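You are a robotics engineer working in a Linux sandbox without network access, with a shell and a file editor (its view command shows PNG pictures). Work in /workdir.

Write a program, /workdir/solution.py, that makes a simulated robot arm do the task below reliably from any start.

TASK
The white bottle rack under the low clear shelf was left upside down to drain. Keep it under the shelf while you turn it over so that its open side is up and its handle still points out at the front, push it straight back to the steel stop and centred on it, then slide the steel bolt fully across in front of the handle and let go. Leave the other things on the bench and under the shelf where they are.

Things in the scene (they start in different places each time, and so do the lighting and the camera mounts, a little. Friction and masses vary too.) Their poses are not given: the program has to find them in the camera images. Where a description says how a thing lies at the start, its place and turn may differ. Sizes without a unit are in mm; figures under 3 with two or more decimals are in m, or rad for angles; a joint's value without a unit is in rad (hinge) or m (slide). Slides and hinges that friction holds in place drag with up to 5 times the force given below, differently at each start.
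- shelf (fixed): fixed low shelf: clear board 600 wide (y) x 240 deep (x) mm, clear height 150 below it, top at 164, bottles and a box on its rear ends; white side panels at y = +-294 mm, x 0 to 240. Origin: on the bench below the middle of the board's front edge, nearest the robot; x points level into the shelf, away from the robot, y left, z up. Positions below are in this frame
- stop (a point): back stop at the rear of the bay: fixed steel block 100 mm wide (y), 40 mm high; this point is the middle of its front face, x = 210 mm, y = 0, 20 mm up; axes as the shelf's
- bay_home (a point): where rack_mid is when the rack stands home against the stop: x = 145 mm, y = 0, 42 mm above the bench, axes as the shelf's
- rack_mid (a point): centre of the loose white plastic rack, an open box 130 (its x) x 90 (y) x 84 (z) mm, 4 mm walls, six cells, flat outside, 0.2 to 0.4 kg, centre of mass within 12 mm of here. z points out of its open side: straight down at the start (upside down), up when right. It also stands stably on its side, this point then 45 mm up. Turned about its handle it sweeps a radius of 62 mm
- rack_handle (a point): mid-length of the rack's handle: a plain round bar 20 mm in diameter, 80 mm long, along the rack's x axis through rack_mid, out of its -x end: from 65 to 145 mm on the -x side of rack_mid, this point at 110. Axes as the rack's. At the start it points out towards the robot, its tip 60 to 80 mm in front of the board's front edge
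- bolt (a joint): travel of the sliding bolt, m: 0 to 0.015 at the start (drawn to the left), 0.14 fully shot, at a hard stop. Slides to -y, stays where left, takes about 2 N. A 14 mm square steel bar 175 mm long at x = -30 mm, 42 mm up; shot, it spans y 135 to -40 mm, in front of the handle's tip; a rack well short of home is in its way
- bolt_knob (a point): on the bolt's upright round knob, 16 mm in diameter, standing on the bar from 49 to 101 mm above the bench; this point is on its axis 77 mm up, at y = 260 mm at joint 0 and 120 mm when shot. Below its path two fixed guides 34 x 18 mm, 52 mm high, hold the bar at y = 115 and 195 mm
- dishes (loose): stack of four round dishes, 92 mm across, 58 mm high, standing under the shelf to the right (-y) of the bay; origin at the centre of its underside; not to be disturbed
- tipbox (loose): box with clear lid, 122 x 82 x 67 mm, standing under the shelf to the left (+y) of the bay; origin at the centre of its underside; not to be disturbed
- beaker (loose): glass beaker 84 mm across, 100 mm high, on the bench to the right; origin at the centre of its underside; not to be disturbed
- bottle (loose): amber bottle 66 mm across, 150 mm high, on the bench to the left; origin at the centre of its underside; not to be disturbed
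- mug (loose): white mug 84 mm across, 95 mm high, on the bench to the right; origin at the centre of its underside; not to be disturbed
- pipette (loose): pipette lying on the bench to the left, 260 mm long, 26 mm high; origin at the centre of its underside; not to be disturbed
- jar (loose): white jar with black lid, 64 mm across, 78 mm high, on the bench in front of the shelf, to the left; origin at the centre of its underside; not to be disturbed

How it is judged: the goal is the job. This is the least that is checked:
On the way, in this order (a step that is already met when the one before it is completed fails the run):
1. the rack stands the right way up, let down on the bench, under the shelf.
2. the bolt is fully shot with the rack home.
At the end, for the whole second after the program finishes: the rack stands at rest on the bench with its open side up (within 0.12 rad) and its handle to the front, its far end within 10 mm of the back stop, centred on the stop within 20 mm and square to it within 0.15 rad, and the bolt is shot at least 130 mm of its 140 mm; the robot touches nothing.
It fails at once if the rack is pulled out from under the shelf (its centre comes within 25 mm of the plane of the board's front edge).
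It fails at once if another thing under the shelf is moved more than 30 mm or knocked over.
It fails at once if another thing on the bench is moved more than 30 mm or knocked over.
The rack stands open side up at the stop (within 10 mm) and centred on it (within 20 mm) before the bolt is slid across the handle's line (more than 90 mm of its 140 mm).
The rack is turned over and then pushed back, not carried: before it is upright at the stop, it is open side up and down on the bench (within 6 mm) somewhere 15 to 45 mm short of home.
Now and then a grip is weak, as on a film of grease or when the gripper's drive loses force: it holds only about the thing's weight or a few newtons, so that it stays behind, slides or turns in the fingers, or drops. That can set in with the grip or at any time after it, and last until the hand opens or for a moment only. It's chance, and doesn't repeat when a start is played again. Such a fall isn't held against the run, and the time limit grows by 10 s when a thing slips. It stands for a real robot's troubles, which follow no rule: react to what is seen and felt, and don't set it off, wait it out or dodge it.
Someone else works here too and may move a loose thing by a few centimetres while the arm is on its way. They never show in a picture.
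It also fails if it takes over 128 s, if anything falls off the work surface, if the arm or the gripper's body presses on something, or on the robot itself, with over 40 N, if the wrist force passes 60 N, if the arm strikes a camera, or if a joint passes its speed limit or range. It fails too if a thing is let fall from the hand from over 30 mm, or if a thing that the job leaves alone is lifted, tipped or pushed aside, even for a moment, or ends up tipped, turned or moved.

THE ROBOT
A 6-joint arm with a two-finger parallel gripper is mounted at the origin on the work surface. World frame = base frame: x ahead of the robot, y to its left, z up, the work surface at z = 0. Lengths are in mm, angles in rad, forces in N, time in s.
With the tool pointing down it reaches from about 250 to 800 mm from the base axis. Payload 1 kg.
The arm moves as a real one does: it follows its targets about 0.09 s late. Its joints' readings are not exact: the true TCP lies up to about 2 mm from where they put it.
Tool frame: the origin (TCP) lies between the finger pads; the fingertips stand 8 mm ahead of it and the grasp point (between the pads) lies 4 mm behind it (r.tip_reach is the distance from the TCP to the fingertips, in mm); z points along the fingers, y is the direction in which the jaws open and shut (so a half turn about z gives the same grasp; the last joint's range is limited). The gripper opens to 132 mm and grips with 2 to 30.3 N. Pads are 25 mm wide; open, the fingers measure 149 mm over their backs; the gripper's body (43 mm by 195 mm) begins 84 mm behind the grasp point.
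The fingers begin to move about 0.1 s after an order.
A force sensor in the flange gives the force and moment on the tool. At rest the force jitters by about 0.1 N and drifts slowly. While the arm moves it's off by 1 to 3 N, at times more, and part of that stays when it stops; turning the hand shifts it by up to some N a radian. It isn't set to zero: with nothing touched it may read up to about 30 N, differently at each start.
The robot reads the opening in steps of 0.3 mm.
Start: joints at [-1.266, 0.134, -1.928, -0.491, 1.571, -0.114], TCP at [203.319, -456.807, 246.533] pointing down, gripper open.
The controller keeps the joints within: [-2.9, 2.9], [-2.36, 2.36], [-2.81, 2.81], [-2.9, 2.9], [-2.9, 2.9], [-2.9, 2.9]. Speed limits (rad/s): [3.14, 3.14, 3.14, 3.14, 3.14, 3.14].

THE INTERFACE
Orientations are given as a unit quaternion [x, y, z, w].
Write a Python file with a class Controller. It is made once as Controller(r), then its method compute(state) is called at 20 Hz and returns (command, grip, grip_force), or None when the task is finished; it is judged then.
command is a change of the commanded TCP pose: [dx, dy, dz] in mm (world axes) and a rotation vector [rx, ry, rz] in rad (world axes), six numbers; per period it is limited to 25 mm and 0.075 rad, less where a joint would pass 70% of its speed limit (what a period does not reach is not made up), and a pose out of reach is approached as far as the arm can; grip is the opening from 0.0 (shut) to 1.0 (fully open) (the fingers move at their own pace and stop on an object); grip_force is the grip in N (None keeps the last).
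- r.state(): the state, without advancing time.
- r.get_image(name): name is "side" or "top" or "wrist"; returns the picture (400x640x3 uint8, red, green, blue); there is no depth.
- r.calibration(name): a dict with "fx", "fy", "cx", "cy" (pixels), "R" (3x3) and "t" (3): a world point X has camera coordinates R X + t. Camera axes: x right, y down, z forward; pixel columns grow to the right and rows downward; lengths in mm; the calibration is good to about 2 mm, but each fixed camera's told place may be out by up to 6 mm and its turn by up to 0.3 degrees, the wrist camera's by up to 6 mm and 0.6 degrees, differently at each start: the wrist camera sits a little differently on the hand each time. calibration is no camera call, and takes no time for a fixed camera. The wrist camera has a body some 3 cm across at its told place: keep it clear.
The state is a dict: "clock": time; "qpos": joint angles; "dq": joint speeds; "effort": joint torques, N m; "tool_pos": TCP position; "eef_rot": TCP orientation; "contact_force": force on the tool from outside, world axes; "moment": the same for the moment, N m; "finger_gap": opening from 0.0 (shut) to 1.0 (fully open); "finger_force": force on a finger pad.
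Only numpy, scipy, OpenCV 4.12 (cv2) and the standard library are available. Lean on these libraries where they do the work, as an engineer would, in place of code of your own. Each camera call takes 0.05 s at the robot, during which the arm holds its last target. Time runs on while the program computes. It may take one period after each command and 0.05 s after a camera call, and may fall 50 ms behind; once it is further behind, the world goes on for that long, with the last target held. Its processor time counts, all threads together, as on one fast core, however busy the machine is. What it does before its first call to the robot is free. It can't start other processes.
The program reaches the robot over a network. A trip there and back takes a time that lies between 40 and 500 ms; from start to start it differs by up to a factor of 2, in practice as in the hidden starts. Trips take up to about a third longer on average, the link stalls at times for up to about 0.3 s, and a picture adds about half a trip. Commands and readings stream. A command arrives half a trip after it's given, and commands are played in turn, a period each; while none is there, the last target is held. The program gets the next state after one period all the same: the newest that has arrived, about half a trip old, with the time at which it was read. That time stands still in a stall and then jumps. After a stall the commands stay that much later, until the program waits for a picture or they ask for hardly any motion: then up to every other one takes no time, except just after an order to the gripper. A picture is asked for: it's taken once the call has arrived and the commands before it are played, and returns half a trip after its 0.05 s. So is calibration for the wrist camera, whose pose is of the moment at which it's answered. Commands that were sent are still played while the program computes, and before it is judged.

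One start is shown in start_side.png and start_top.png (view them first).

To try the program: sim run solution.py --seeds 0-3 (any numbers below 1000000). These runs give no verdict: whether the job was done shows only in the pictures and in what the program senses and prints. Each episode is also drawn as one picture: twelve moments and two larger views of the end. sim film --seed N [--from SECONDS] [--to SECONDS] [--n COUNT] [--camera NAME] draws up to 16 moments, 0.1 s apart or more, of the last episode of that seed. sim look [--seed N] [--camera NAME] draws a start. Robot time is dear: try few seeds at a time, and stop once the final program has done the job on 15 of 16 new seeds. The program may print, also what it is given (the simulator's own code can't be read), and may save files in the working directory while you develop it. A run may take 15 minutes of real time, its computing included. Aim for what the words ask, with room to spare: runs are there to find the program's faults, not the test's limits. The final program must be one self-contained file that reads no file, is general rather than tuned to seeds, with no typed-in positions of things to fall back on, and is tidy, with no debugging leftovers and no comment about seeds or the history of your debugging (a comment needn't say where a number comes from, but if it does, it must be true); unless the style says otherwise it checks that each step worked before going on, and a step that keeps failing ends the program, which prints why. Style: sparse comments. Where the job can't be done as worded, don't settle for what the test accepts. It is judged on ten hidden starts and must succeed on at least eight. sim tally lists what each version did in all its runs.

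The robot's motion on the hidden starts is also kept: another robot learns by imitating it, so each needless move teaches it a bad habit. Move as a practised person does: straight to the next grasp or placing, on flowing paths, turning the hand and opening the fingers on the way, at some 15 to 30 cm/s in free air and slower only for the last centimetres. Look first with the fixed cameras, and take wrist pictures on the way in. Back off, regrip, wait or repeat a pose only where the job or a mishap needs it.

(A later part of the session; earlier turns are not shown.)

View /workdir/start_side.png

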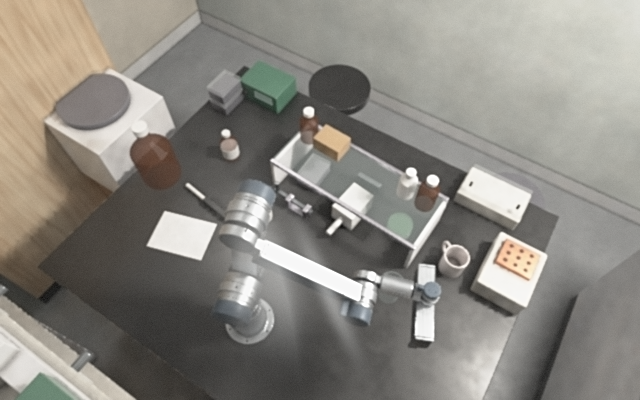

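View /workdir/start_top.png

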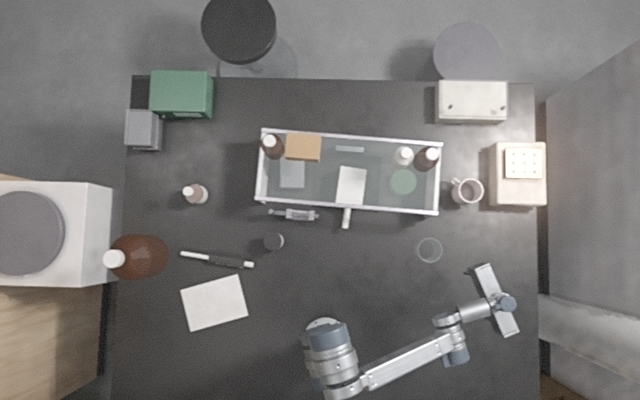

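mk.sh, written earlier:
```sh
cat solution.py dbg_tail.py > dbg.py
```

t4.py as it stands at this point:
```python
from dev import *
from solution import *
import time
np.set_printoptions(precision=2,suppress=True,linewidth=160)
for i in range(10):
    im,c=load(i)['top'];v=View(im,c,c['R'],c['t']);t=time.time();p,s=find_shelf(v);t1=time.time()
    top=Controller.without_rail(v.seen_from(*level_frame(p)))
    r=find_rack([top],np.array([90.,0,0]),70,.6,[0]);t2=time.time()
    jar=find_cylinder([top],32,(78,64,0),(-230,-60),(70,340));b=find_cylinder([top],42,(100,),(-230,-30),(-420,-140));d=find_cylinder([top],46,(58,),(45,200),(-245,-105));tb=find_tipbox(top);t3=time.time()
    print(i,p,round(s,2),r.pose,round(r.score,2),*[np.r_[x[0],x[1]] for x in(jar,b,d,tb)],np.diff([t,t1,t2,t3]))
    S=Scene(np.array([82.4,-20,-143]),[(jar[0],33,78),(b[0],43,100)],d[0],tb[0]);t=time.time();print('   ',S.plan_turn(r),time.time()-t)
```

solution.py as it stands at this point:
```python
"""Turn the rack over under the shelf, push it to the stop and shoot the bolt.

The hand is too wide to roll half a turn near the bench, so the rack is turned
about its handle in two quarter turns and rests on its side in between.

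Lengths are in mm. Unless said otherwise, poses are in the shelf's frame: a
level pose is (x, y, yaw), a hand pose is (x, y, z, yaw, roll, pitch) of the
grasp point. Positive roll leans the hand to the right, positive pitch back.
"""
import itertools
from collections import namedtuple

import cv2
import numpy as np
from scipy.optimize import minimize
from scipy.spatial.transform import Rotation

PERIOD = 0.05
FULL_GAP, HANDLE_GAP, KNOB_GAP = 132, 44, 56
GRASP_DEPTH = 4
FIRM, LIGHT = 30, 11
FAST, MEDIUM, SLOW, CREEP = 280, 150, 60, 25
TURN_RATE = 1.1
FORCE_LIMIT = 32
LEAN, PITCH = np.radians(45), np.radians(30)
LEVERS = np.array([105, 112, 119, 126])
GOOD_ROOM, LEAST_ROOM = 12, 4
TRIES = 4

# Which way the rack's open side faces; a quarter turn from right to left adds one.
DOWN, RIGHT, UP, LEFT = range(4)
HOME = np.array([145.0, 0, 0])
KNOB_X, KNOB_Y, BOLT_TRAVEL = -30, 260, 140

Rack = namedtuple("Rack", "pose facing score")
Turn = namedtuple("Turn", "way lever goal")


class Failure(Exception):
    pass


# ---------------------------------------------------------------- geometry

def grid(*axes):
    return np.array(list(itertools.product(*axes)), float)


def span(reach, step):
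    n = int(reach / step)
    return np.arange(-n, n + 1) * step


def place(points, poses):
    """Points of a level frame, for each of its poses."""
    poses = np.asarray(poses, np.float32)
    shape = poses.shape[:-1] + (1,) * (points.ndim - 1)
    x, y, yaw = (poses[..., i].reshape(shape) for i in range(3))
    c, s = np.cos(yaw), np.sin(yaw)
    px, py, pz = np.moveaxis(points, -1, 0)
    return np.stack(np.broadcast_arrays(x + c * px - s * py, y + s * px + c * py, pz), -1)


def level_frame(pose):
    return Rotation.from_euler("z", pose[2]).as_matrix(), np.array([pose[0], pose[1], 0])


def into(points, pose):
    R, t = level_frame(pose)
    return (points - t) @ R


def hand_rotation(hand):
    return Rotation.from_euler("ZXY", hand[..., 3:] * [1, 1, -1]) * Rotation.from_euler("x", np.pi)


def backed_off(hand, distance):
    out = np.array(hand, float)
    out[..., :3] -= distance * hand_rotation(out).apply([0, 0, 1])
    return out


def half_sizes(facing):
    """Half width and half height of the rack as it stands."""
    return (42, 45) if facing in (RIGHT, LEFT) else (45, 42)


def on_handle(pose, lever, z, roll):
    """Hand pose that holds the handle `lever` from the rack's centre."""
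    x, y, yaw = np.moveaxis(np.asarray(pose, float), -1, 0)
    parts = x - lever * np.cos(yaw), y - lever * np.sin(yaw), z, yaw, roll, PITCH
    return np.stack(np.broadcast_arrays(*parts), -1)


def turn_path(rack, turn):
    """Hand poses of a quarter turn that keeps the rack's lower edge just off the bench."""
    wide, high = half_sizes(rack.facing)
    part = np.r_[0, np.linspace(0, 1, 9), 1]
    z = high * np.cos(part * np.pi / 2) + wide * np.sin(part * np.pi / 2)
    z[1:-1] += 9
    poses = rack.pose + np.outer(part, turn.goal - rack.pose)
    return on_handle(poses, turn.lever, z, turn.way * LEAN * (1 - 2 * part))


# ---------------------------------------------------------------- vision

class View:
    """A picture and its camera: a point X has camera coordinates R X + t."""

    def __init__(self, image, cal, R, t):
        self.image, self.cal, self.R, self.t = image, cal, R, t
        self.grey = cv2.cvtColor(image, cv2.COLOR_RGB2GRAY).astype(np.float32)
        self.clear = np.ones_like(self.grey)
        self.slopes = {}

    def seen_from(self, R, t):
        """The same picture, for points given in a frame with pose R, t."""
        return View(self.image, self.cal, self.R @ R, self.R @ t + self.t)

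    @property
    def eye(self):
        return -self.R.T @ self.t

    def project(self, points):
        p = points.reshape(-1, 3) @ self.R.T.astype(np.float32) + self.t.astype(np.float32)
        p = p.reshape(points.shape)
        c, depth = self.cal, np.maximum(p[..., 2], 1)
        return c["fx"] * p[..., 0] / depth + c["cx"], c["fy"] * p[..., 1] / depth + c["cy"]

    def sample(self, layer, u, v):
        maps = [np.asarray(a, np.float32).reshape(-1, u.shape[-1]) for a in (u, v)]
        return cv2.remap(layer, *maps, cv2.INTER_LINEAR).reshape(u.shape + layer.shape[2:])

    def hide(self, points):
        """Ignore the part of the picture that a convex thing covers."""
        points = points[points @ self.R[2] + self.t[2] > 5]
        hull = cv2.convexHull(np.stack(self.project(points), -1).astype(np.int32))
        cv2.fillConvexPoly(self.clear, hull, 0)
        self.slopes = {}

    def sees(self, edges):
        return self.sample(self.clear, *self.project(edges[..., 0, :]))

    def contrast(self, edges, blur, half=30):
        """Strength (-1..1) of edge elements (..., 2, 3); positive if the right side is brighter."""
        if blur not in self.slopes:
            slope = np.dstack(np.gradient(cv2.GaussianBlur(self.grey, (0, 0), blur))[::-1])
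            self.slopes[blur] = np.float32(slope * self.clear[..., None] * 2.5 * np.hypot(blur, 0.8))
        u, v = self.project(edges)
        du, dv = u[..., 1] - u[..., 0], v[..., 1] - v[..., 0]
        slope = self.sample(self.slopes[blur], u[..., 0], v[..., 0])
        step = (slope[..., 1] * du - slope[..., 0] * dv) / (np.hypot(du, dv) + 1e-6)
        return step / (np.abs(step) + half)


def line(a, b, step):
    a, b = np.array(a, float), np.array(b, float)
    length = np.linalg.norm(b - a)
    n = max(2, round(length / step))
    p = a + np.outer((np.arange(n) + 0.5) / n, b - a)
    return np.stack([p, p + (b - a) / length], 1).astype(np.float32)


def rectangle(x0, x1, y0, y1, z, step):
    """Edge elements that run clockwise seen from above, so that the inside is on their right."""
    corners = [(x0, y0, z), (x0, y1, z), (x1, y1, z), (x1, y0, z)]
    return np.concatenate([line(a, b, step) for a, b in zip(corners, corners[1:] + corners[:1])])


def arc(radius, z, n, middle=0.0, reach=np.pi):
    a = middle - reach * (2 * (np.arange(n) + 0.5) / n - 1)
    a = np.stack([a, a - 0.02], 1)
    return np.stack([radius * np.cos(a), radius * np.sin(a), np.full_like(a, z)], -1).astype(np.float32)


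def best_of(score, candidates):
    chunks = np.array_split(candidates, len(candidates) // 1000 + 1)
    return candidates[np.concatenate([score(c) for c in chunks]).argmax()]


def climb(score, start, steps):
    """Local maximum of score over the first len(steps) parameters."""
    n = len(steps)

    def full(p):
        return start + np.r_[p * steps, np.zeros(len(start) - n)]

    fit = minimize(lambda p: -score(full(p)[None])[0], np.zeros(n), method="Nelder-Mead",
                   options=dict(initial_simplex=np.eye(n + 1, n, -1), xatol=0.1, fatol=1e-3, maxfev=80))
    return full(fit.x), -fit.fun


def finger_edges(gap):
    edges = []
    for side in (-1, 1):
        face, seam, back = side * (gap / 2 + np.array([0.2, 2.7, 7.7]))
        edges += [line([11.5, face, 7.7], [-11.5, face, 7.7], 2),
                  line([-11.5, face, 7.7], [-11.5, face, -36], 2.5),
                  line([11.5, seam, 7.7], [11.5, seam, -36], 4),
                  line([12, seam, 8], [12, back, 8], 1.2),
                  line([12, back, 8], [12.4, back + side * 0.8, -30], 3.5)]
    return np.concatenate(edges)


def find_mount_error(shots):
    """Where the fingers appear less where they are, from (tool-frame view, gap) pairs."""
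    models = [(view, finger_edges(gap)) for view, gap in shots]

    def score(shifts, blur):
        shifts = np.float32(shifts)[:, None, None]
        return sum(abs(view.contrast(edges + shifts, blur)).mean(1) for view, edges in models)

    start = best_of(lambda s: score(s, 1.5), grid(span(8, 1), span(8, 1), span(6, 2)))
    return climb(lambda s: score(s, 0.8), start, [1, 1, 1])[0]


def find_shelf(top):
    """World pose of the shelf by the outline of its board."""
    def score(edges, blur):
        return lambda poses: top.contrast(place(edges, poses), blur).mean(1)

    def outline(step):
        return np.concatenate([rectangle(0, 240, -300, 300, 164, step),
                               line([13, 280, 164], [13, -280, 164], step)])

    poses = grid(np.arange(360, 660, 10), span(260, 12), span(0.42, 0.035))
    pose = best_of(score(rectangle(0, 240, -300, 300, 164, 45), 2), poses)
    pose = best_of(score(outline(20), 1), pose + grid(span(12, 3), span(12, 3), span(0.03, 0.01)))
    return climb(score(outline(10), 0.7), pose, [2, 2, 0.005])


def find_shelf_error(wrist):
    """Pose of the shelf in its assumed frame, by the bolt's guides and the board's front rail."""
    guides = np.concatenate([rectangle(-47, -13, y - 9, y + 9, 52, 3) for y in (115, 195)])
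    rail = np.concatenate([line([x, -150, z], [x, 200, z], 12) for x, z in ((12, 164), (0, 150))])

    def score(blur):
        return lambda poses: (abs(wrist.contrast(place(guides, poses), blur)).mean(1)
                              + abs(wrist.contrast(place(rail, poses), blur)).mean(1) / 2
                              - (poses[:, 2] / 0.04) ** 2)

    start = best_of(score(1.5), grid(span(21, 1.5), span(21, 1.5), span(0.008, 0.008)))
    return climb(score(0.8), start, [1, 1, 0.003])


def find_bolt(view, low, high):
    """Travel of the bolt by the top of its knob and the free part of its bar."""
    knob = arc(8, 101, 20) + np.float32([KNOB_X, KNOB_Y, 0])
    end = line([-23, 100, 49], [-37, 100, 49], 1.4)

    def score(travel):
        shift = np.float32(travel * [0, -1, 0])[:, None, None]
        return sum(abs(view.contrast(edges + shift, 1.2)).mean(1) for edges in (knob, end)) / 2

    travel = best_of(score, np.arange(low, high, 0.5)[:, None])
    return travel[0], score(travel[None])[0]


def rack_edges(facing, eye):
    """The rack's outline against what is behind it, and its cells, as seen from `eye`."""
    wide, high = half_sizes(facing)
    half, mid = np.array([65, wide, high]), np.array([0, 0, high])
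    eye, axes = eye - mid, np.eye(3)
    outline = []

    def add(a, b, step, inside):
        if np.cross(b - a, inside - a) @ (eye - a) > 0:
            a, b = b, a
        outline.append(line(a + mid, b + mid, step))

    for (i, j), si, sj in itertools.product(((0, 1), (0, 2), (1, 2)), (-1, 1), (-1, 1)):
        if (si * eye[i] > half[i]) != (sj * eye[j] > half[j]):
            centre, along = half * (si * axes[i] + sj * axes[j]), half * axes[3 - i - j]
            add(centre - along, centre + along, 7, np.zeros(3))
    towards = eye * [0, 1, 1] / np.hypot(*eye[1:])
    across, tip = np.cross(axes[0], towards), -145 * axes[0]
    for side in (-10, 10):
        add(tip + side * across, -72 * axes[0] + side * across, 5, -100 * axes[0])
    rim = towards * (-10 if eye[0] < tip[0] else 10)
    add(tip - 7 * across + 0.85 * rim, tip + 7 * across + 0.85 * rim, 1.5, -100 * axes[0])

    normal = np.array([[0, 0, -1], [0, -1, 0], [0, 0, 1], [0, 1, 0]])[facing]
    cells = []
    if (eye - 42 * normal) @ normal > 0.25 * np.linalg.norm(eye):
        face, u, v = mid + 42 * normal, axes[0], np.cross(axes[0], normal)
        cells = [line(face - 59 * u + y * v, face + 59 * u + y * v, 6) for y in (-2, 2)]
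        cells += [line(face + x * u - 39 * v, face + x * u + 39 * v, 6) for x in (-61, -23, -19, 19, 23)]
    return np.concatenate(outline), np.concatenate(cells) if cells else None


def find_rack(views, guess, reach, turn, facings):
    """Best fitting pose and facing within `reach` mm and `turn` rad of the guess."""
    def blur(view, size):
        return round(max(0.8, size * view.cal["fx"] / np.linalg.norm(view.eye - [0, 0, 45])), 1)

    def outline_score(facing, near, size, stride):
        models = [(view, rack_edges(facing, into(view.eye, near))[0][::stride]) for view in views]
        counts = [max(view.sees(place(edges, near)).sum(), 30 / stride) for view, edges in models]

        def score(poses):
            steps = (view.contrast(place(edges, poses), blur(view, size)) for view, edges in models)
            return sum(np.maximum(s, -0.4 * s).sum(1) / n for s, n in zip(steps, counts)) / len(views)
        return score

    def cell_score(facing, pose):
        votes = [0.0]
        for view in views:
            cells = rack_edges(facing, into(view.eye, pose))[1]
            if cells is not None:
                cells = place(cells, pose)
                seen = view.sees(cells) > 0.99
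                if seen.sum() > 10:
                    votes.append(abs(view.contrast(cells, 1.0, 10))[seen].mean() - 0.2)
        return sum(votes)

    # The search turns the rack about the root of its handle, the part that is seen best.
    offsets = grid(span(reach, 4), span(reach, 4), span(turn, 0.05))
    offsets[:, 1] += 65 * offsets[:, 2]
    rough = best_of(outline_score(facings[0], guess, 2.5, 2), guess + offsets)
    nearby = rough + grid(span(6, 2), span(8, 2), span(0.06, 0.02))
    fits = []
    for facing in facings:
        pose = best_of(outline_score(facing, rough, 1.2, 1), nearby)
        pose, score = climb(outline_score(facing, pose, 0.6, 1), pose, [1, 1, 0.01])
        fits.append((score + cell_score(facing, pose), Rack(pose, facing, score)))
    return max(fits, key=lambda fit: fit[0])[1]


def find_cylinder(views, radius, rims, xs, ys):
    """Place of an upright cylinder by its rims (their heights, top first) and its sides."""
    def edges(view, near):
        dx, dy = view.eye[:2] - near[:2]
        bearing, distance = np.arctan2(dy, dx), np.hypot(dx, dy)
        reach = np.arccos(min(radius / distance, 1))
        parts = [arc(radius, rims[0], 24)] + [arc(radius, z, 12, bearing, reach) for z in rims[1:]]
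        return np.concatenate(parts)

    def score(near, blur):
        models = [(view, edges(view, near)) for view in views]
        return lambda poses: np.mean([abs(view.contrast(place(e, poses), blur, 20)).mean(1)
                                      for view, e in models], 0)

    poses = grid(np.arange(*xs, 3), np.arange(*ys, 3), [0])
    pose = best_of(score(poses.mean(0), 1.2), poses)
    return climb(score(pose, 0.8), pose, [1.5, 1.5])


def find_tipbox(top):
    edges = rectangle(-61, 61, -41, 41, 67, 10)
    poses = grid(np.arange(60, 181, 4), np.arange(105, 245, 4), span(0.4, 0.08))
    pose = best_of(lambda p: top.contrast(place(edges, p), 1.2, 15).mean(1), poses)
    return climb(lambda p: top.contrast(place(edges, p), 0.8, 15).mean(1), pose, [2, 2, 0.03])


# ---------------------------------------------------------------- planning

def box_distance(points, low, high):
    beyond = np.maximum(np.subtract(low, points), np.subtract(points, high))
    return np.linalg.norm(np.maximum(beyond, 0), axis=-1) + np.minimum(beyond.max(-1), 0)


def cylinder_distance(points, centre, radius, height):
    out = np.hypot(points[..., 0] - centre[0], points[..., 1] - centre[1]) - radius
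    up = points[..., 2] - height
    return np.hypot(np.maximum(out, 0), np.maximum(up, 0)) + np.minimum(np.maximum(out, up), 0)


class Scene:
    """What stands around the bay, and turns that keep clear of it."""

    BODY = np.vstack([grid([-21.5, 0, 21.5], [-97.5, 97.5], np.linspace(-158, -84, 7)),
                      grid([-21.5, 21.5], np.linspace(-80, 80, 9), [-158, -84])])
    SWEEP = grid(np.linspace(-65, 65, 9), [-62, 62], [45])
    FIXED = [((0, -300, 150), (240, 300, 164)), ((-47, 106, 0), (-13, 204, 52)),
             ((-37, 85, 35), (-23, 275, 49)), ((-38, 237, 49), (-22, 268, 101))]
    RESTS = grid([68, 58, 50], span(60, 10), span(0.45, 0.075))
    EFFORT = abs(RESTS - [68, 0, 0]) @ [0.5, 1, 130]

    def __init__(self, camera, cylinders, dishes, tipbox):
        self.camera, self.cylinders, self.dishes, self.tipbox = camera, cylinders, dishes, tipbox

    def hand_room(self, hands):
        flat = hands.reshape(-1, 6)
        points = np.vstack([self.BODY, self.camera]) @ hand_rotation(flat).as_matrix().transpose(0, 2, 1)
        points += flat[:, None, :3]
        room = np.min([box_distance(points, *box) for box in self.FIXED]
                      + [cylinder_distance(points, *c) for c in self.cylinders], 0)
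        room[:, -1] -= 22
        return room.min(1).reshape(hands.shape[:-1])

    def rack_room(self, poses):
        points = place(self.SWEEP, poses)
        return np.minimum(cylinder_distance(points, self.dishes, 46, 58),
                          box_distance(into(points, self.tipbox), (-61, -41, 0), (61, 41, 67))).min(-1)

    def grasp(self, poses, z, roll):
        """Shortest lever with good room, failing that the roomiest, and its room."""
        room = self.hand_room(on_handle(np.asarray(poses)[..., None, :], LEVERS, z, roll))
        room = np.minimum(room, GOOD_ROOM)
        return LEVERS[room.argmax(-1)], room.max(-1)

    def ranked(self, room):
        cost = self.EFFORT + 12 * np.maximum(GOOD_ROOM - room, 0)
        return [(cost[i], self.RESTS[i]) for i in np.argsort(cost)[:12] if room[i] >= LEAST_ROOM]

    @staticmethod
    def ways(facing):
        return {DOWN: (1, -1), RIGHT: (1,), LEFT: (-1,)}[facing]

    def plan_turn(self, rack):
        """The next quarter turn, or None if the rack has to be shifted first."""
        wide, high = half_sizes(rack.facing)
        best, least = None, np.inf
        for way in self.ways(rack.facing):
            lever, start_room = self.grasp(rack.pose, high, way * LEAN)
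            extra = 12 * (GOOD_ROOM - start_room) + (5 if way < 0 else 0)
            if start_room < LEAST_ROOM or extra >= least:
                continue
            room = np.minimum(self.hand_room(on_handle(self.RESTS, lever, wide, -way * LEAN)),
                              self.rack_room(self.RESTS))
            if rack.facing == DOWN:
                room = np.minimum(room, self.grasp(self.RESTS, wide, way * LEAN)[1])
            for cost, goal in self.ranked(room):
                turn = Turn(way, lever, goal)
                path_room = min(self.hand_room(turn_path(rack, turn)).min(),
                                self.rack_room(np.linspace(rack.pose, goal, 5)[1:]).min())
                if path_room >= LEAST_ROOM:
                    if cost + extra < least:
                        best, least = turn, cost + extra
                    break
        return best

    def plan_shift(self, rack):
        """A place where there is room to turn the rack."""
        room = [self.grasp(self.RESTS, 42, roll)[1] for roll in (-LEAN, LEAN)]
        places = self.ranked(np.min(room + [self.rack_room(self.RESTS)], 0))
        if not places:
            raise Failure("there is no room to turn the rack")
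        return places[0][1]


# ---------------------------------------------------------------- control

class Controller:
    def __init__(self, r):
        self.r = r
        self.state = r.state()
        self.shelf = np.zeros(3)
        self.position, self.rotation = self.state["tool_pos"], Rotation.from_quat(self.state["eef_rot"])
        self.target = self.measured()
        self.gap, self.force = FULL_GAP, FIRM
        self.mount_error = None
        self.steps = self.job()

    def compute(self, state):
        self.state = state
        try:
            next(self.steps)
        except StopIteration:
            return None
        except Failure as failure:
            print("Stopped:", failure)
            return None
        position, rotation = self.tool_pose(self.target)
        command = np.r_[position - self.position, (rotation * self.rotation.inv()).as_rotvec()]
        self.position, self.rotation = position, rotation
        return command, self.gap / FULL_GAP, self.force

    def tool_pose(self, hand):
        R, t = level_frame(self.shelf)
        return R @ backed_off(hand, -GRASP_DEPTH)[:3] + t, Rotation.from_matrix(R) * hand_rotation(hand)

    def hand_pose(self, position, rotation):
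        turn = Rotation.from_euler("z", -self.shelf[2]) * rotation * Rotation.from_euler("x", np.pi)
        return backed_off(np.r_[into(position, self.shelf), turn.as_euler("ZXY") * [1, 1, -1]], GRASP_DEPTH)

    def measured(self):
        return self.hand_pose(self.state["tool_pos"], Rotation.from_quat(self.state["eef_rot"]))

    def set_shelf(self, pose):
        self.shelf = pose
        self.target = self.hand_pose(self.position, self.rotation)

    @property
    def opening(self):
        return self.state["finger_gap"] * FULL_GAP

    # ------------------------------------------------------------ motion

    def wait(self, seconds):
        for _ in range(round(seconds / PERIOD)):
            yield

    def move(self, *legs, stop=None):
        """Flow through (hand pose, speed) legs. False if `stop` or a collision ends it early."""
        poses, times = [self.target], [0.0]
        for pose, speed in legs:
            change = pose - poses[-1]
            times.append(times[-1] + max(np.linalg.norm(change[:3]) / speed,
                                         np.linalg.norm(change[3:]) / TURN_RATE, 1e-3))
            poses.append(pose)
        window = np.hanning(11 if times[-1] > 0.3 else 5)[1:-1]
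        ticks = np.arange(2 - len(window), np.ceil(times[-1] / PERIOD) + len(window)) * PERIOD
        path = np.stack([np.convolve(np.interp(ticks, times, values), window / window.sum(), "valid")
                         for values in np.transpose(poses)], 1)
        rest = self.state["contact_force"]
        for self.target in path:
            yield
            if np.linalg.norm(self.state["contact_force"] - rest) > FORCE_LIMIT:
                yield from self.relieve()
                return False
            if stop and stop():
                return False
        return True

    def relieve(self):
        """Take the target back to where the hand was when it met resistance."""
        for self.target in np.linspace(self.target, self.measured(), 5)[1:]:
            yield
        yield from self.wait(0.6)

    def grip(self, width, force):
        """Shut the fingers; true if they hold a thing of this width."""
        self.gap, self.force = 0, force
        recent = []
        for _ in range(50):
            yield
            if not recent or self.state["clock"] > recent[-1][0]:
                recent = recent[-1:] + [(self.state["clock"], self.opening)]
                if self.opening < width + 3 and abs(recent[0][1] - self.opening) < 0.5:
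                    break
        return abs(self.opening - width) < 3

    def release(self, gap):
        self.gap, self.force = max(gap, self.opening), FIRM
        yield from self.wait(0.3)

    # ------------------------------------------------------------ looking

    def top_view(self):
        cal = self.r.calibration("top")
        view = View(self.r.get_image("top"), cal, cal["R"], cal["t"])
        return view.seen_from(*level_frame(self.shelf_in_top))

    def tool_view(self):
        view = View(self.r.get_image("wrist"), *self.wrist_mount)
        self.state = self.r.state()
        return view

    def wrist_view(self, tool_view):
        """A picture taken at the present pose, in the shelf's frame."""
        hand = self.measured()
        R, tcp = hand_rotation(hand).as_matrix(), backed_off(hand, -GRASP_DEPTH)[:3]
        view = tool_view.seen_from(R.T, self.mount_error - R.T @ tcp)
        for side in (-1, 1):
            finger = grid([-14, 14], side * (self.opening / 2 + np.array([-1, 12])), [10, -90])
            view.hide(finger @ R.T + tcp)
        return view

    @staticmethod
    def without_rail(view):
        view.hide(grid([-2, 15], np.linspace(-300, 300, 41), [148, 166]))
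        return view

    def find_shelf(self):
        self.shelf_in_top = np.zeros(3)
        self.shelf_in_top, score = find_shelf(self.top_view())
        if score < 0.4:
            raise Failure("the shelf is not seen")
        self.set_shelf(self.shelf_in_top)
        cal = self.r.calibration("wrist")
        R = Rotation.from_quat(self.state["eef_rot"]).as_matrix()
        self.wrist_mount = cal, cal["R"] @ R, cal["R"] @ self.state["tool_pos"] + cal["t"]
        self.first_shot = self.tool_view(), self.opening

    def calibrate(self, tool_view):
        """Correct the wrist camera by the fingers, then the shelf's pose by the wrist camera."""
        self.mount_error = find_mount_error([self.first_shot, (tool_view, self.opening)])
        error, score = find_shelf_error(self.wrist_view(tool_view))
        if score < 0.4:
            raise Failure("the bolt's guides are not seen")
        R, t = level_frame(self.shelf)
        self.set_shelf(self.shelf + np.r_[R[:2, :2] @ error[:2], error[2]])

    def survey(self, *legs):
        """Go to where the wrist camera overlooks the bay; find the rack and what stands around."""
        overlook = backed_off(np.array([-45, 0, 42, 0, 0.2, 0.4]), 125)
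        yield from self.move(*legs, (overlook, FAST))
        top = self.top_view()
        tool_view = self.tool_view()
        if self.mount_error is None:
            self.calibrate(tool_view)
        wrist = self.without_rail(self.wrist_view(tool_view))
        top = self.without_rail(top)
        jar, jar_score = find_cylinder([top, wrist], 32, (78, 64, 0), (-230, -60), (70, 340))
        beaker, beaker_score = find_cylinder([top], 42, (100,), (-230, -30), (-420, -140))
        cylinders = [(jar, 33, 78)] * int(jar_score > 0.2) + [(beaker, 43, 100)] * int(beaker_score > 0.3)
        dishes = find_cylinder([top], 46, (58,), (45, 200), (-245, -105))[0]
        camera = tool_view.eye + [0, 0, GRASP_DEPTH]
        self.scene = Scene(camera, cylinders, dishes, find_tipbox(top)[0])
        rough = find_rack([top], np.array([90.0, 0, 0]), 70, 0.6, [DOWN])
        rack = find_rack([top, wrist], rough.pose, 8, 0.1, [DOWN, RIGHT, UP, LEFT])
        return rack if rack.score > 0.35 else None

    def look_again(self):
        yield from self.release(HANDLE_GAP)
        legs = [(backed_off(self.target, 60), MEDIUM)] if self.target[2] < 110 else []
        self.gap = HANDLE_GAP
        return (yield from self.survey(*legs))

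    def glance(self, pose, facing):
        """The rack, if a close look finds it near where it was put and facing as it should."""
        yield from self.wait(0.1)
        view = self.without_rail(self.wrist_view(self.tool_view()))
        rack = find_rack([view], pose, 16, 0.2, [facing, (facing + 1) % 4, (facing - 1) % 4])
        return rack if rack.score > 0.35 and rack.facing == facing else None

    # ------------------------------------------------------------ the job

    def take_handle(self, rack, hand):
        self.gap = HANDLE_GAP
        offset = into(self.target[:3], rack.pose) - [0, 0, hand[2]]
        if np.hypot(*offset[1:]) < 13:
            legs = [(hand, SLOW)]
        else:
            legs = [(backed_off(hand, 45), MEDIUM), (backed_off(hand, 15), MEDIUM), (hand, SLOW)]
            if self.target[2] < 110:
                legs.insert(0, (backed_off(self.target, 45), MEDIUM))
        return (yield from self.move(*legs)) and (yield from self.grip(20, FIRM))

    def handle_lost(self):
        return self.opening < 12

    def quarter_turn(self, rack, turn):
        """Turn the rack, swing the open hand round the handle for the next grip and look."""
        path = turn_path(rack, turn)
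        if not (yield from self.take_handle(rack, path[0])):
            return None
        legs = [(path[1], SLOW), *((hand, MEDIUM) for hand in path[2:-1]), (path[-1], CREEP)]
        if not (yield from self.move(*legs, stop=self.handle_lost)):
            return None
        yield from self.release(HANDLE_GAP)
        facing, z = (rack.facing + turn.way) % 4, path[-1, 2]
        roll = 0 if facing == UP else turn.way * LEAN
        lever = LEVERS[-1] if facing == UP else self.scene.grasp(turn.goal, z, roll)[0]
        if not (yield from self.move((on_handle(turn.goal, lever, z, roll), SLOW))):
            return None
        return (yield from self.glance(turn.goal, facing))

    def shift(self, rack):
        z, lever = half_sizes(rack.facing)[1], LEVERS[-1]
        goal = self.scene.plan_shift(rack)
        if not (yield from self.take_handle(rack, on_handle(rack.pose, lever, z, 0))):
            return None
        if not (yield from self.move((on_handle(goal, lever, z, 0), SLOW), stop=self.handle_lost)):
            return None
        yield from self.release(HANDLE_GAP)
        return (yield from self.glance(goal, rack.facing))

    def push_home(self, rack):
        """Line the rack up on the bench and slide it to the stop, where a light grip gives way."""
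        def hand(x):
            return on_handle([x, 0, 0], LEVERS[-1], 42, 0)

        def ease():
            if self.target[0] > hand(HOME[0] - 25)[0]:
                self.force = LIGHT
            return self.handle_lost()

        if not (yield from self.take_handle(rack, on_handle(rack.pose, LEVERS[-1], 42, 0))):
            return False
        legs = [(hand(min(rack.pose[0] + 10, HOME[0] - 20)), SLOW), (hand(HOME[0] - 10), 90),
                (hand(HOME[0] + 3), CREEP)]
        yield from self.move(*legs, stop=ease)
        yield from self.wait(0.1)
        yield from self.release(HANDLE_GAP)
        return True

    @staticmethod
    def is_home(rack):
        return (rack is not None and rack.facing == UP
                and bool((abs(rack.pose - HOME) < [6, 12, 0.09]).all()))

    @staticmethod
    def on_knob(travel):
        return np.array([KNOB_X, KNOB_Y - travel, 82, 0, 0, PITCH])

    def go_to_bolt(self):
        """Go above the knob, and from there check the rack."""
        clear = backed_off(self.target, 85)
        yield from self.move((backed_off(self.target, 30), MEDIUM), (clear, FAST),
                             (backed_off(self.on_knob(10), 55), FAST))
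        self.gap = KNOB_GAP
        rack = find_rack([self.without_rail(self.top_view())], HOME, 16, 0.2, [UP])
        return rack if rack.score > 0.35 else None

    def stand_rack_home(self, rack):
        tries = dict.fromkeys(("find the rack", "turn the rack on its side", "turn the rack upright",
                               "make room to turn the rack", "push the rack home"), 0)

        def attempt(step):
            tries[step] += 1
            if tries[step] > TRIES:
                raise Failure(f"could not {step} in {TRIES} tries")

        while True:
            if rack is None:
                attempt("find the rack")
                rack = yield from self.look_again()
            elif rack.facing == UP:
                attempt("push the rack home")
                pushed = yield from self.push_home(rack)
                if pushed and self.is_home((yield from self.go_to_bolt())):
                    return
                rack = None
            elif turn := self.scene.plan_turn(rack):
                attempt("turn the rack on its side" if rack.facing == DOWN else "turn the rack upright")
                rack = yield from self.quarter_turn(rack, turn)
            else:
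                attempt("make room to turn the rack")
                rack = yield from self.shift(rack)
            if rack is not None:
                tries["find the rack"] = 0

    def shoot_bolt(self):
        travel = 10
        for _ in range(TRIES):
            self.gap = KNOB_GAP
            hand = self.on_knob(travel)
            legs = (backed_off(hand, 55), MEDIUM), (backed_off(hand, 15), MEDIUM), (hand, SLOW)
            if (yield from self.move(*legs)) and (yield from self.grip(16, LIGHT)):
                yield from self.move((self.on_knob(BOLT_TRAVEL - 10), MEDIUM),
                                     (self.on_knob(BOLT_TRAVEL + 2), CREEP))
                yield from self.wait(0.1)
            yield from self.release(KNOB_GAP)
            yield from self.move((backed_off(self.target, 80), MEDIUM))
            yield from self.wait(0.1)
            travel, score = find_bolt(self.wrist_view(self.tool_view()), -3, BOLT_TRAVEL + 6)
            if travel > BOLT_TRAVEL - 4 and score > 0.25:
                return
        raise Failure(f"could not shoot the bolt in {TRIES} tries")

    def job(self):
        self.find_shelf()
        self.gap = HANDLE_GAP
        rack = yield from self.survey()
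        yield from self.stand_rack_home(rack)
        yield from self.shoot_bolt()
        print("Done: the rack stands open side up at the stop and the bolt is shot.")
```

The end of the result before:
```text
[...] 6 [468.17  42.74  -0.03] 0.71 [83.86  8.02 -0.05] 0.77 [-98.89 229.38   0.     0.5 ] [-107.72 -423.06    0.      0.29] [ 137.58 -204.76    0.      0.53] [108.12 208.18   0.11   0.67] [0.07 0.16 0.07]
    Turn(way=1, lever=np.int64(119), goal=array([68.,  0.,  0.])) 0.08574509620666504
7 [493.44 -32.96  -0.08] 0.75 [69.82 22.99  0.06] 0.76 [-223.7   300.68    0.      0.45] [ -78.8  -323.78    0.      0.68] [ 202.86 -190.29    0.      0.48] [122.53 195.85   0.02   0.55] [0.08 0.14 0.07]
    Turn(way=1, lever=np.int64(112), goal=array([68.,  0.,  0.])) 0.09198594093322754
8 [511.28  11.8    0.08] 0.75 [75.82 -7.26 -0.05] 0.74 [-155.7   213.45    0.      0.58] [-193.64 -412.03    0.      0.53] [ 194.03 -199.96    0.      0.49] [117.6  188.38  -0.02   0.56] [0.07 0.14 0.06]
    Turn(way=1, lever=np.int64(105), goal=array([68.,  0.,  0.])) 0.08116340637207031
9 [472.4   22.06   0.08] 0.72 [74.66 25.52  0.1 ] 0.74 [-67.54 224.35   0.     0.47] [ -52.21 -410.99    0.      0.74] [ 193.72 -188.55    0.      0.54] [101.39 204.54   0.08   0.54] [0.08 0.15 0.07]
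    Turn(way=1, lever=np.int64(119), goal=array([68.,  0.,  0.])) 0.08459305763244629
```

```bash
cd /workdir; python3 - <<'E'
s=open('solution.py').read()
s=s.replace('''    def __init__(self, image, cal, R, t):
        self.image, self.cal, self.R, self.t = image, cal, R, t
        self.grey = cv2.cvtColor(image, cv2.COLOR_RGB2GRAY).astype(np.float32)
''','''    def __init__(self, image, cal, R, t, mix=(0.3, 0.59, 0.11)):
        self.image, self.cal, self.R, self.t = image, cal, R, t
        self.grey = np.float32(image) @ np.float32(mix)
''')
s=s.replace('''        dishes = find_cylinder([top], 46''','''        green = View(top.image, top.cal, top.R, top.t, mix=(-2, 4, -2))
        dishes = find_cylinder([green], 46''')
s=s.replace("(-230, -60), (70, 340)","(-230, -75), (70, 340)")
open('solution.py','w').write(s)
E
sed -i 's/d=find_cylinder(\[top\]/d=find_cylinder([View(im,c,top.R,top.t,(-2,4,-2))]/' t4.py; python3 t4.py | grep -v Turn | cut -c100-175; sh mk.sh; sim run dbg.py --seeds 0-1
```

```text
21.88    0.      0.6 ] [ 126.6  -181.16    0.      0.52] [141.77 190.13   0.
  -266.92    0.      0.7 ] [ 114.33 -188.35    0.      0.46] [125.75 201.64 
311.78    0.      0.68] [ 135.82 -206.42    0.      0.43] [125.42 199.16   0
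3    0.      0.21] [ 128.81 -207.01    0.      0.55] [120.49 204.23  -0.02  
299.38    0.      0.62] [ 146.32 -192.46    0.      0.52] [125.97 203.58  -0
386.4     0.      0.67] [ 101.13 -178.2     0.      0.51] [124.79 207.9    0
92    0.      0.29] [ 136.37 -204.61    0.      0.53] [108.07 208.2    0.11 
323.95    0.      0.68] [ 140.25 -192.88    0.      0.48] [122.45 195.84   0
412.      0.      0.53] [ 104.73 -193.44    0.      0.52] [117.45 188.53  -0
99    0.      0.74] [  99.76 -194.67    0.      0.5 ] [101.42 204.91   0.08 
seed 0: ran (45.6 s, 0.6 s of it while the program computed)
  peaks (forces smoothed over 0.04 s; joint_speed as a share of its limit): {'wrist_N': 19.67, 'joint_speed': 0.48}
  printed:
      0.0 find_shelf [[476.941, 45.084, -0.146], 0.745] cpu 0.08
      4.9 find_mount_error [-2.186, 1.13, -1.272] cpu 0.05
      4.9 find_shelf_error [[-5.129, 1.332, 0.007], 0.942] cpu 0.02
      4.9 find_cylinder [[-165.898, 214.328, 0.0], 0.471] cpu 0.04
      4.9 find_cylinder [[-41.0, -421.875, 0.0], 0.651] cpu 0.01
      4.9 find_cylinder [[126.592, -181.285, 0.0], 0.527] cpu 0.01
      4.9 find_tipbox [[141.829, 190.237, 0.018], 0.487] cpu 0.03
      4.9 find_rack [[80.433, 25.73, 0.044], 0, 0.795] cpu 0.12
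      4.9 find_rack [[78.752, 25.446, 0.061], 0, 0.763] cpu 0.07
          plan Turn(way=1, lever=np.int64(119), goal=array([68.,  0.,  0.])) 13.0 cpu 0.09
     12.8 find_rack [[67.67, -0.868, -0.011], 1, 0.62] cpu 0.04
          plan Turn(way=1, lever=np.int64(105), goal=array([68.,  0.,  0.])) 13.4 cpu 0.02
          move 13.7-16.1 True [-37.     0.    42.     0.    -0.79   0.52] dF 9.1 gap 19.4
     18.3 find_rack [[65.73, 0.8, 0.008], 2, 0.737] cpu 0.04
          move 19.1-20.9 True [22.    0.   42.    0.    0.    0.52] dF 20.4 gap 19.7
          move 21.3-23.1 True [-57.5  250.   129.63   0.     0.     0.52] dF 19.0 gap 43.9
     23.1 find_rack [[147.241, 3.613, -0.013], 2, 0.686] cpu 0.02
          move 25.6-27.3 True [-30.   118.    82.     0.     0.     0.52] dF 20.6 gap 15.7
          move 27.7-28.7 True [-70.   118.   151.28   0.     0.     0.52] dF 15.0 gap 56.1
     29.5 find_bolt [135.5, 0.5429999828338623] cpu 0.00
          move 32.7-33.6 True [-70.   118.   151.28   0.     0.     0.52] dF 10.8 gap 56.1
     34.3 find_bolt [135.0, 0.5419999957084656] cpu 0.00
          move 37.5-38.5 True [-70.   118.   151.28   0.     0.     0.52] dF 10.0 gap 56.1
     39.2 find_bolt [134.5, 0.5410000085830688] cpu 0.00
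          move 42.4-43.4 True [-70.   118.   151.28   0.     0.     0.52] dF 11.3 gap 56.1
     44.1 find_bolt [134.5, 0.546999990940094] cpu 0.00
    Stopped: could not shoot the bolt in 4 tries
    /workdir/data/r001.pkl q [-1.27 -0.22 -2.74 -2.61  0.68 -0.21] [ 0.62  1.2  -1.93 -0.49  2.38  0.68]
seed 1: ran (29.95 s, 0.56 s of it while the program computed)
  peaks (forces smoothed over 0.04 s; joint_speed as a share of its limit): {'wrist_N': 17.98, 'joint_speed': 0.51}
  printed:
      0.0 find_shelf [[490.547, 82.182, 0.14], 0.704] cpu 0.08
      4.5 find_mount_error [-1.348, -4.738, -1.002] cpu 0.04
      4.5 find_shelf_error [[3.735, -8.843, 0.002], 0.926] cpu 0.03
      4.5 find_cylinder [[-123.746, 159.049, 0.0], 0.461] cpu 0.04
      4.5 find_cylinder [[-145.396, -136.371, 0.0], 0.247] cpu 0.01
      4.5 find_cylinder [[128.829, -207.225, 0.0], 0.545] cpu 0.02
      4.5 find_tipbox [[121.551, 204.159, -0.021], 0.576] cpu 0.03
      4.5 find_rack [[70.264, -3.067, -0.026], 0, 0.763] cpu 0.13
      4.5 find_rack [[71.257, -3.683, -0.023], 0, 0.748] cpu 0.09
          plan Turn(way=1, lever=np.int64(105), goal=array([58. ,  0. ,  0.3])) 15.3 cpu 0.08
          move 7.1-9.5 True [-42.31 -31.03  45.     0.3   -0.79   0.52] dF 9.3 gap 19.4
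     12.3 find_rack [[58.764, 1.121, 0.31], 1, 0.543] cpu 0.04
          plan Turn(way=1, lever=np.int64(126), goal=array([58.  ,  0.  ,  0.22])) 10.3 cpu 0.02
          move 13.1-15.4 True [-64.82 -28.11  42.     0.23  -0.79   0.52] dF 9.6 gap 19.4
     17.5 find_rack [[57.786, -1.599, 0.224], 2, 0.711] cpu 0.04
          move 18.2-20.4 True [22.    0.   42.    0.    0.    0.52] dF 10.8 gap 19.7
          move 20.9-22.6 True [-57.5  250.   129.63   0.     0.     0.52] dF 18.1 gap 43.9
     22.6 find_rack [[148.284, 1.366, -0.004], 2, 0.676] cpu 0.02
          move 24.8-26.6 True [-30.   118.    82.     0.     0.     0.52] dF 15.4 gap 15.7
          move 26.9-27.9 True [-70.   118.   151.28   0.     0.     0.52] dF 17.1 gap 56.1
     28.5 find_bolt [136.5, 0.48399999737739563] cpu 0.00
    Done: the rack stands open side up at the stop and the bolt is shot.
    /workdir/data/r000.pkl q [-1.27 -0.2  -2.67 -2.81  1.03 -0.8 ] [ 0.64  1.28 -1.93 -0.49  2.46  0.44]
seed 0 drawn, picture: /workdir/pics/film_13_0.png
seed 1 drawn, picture: /workdir/pics/film_13_1.png
2 run
```

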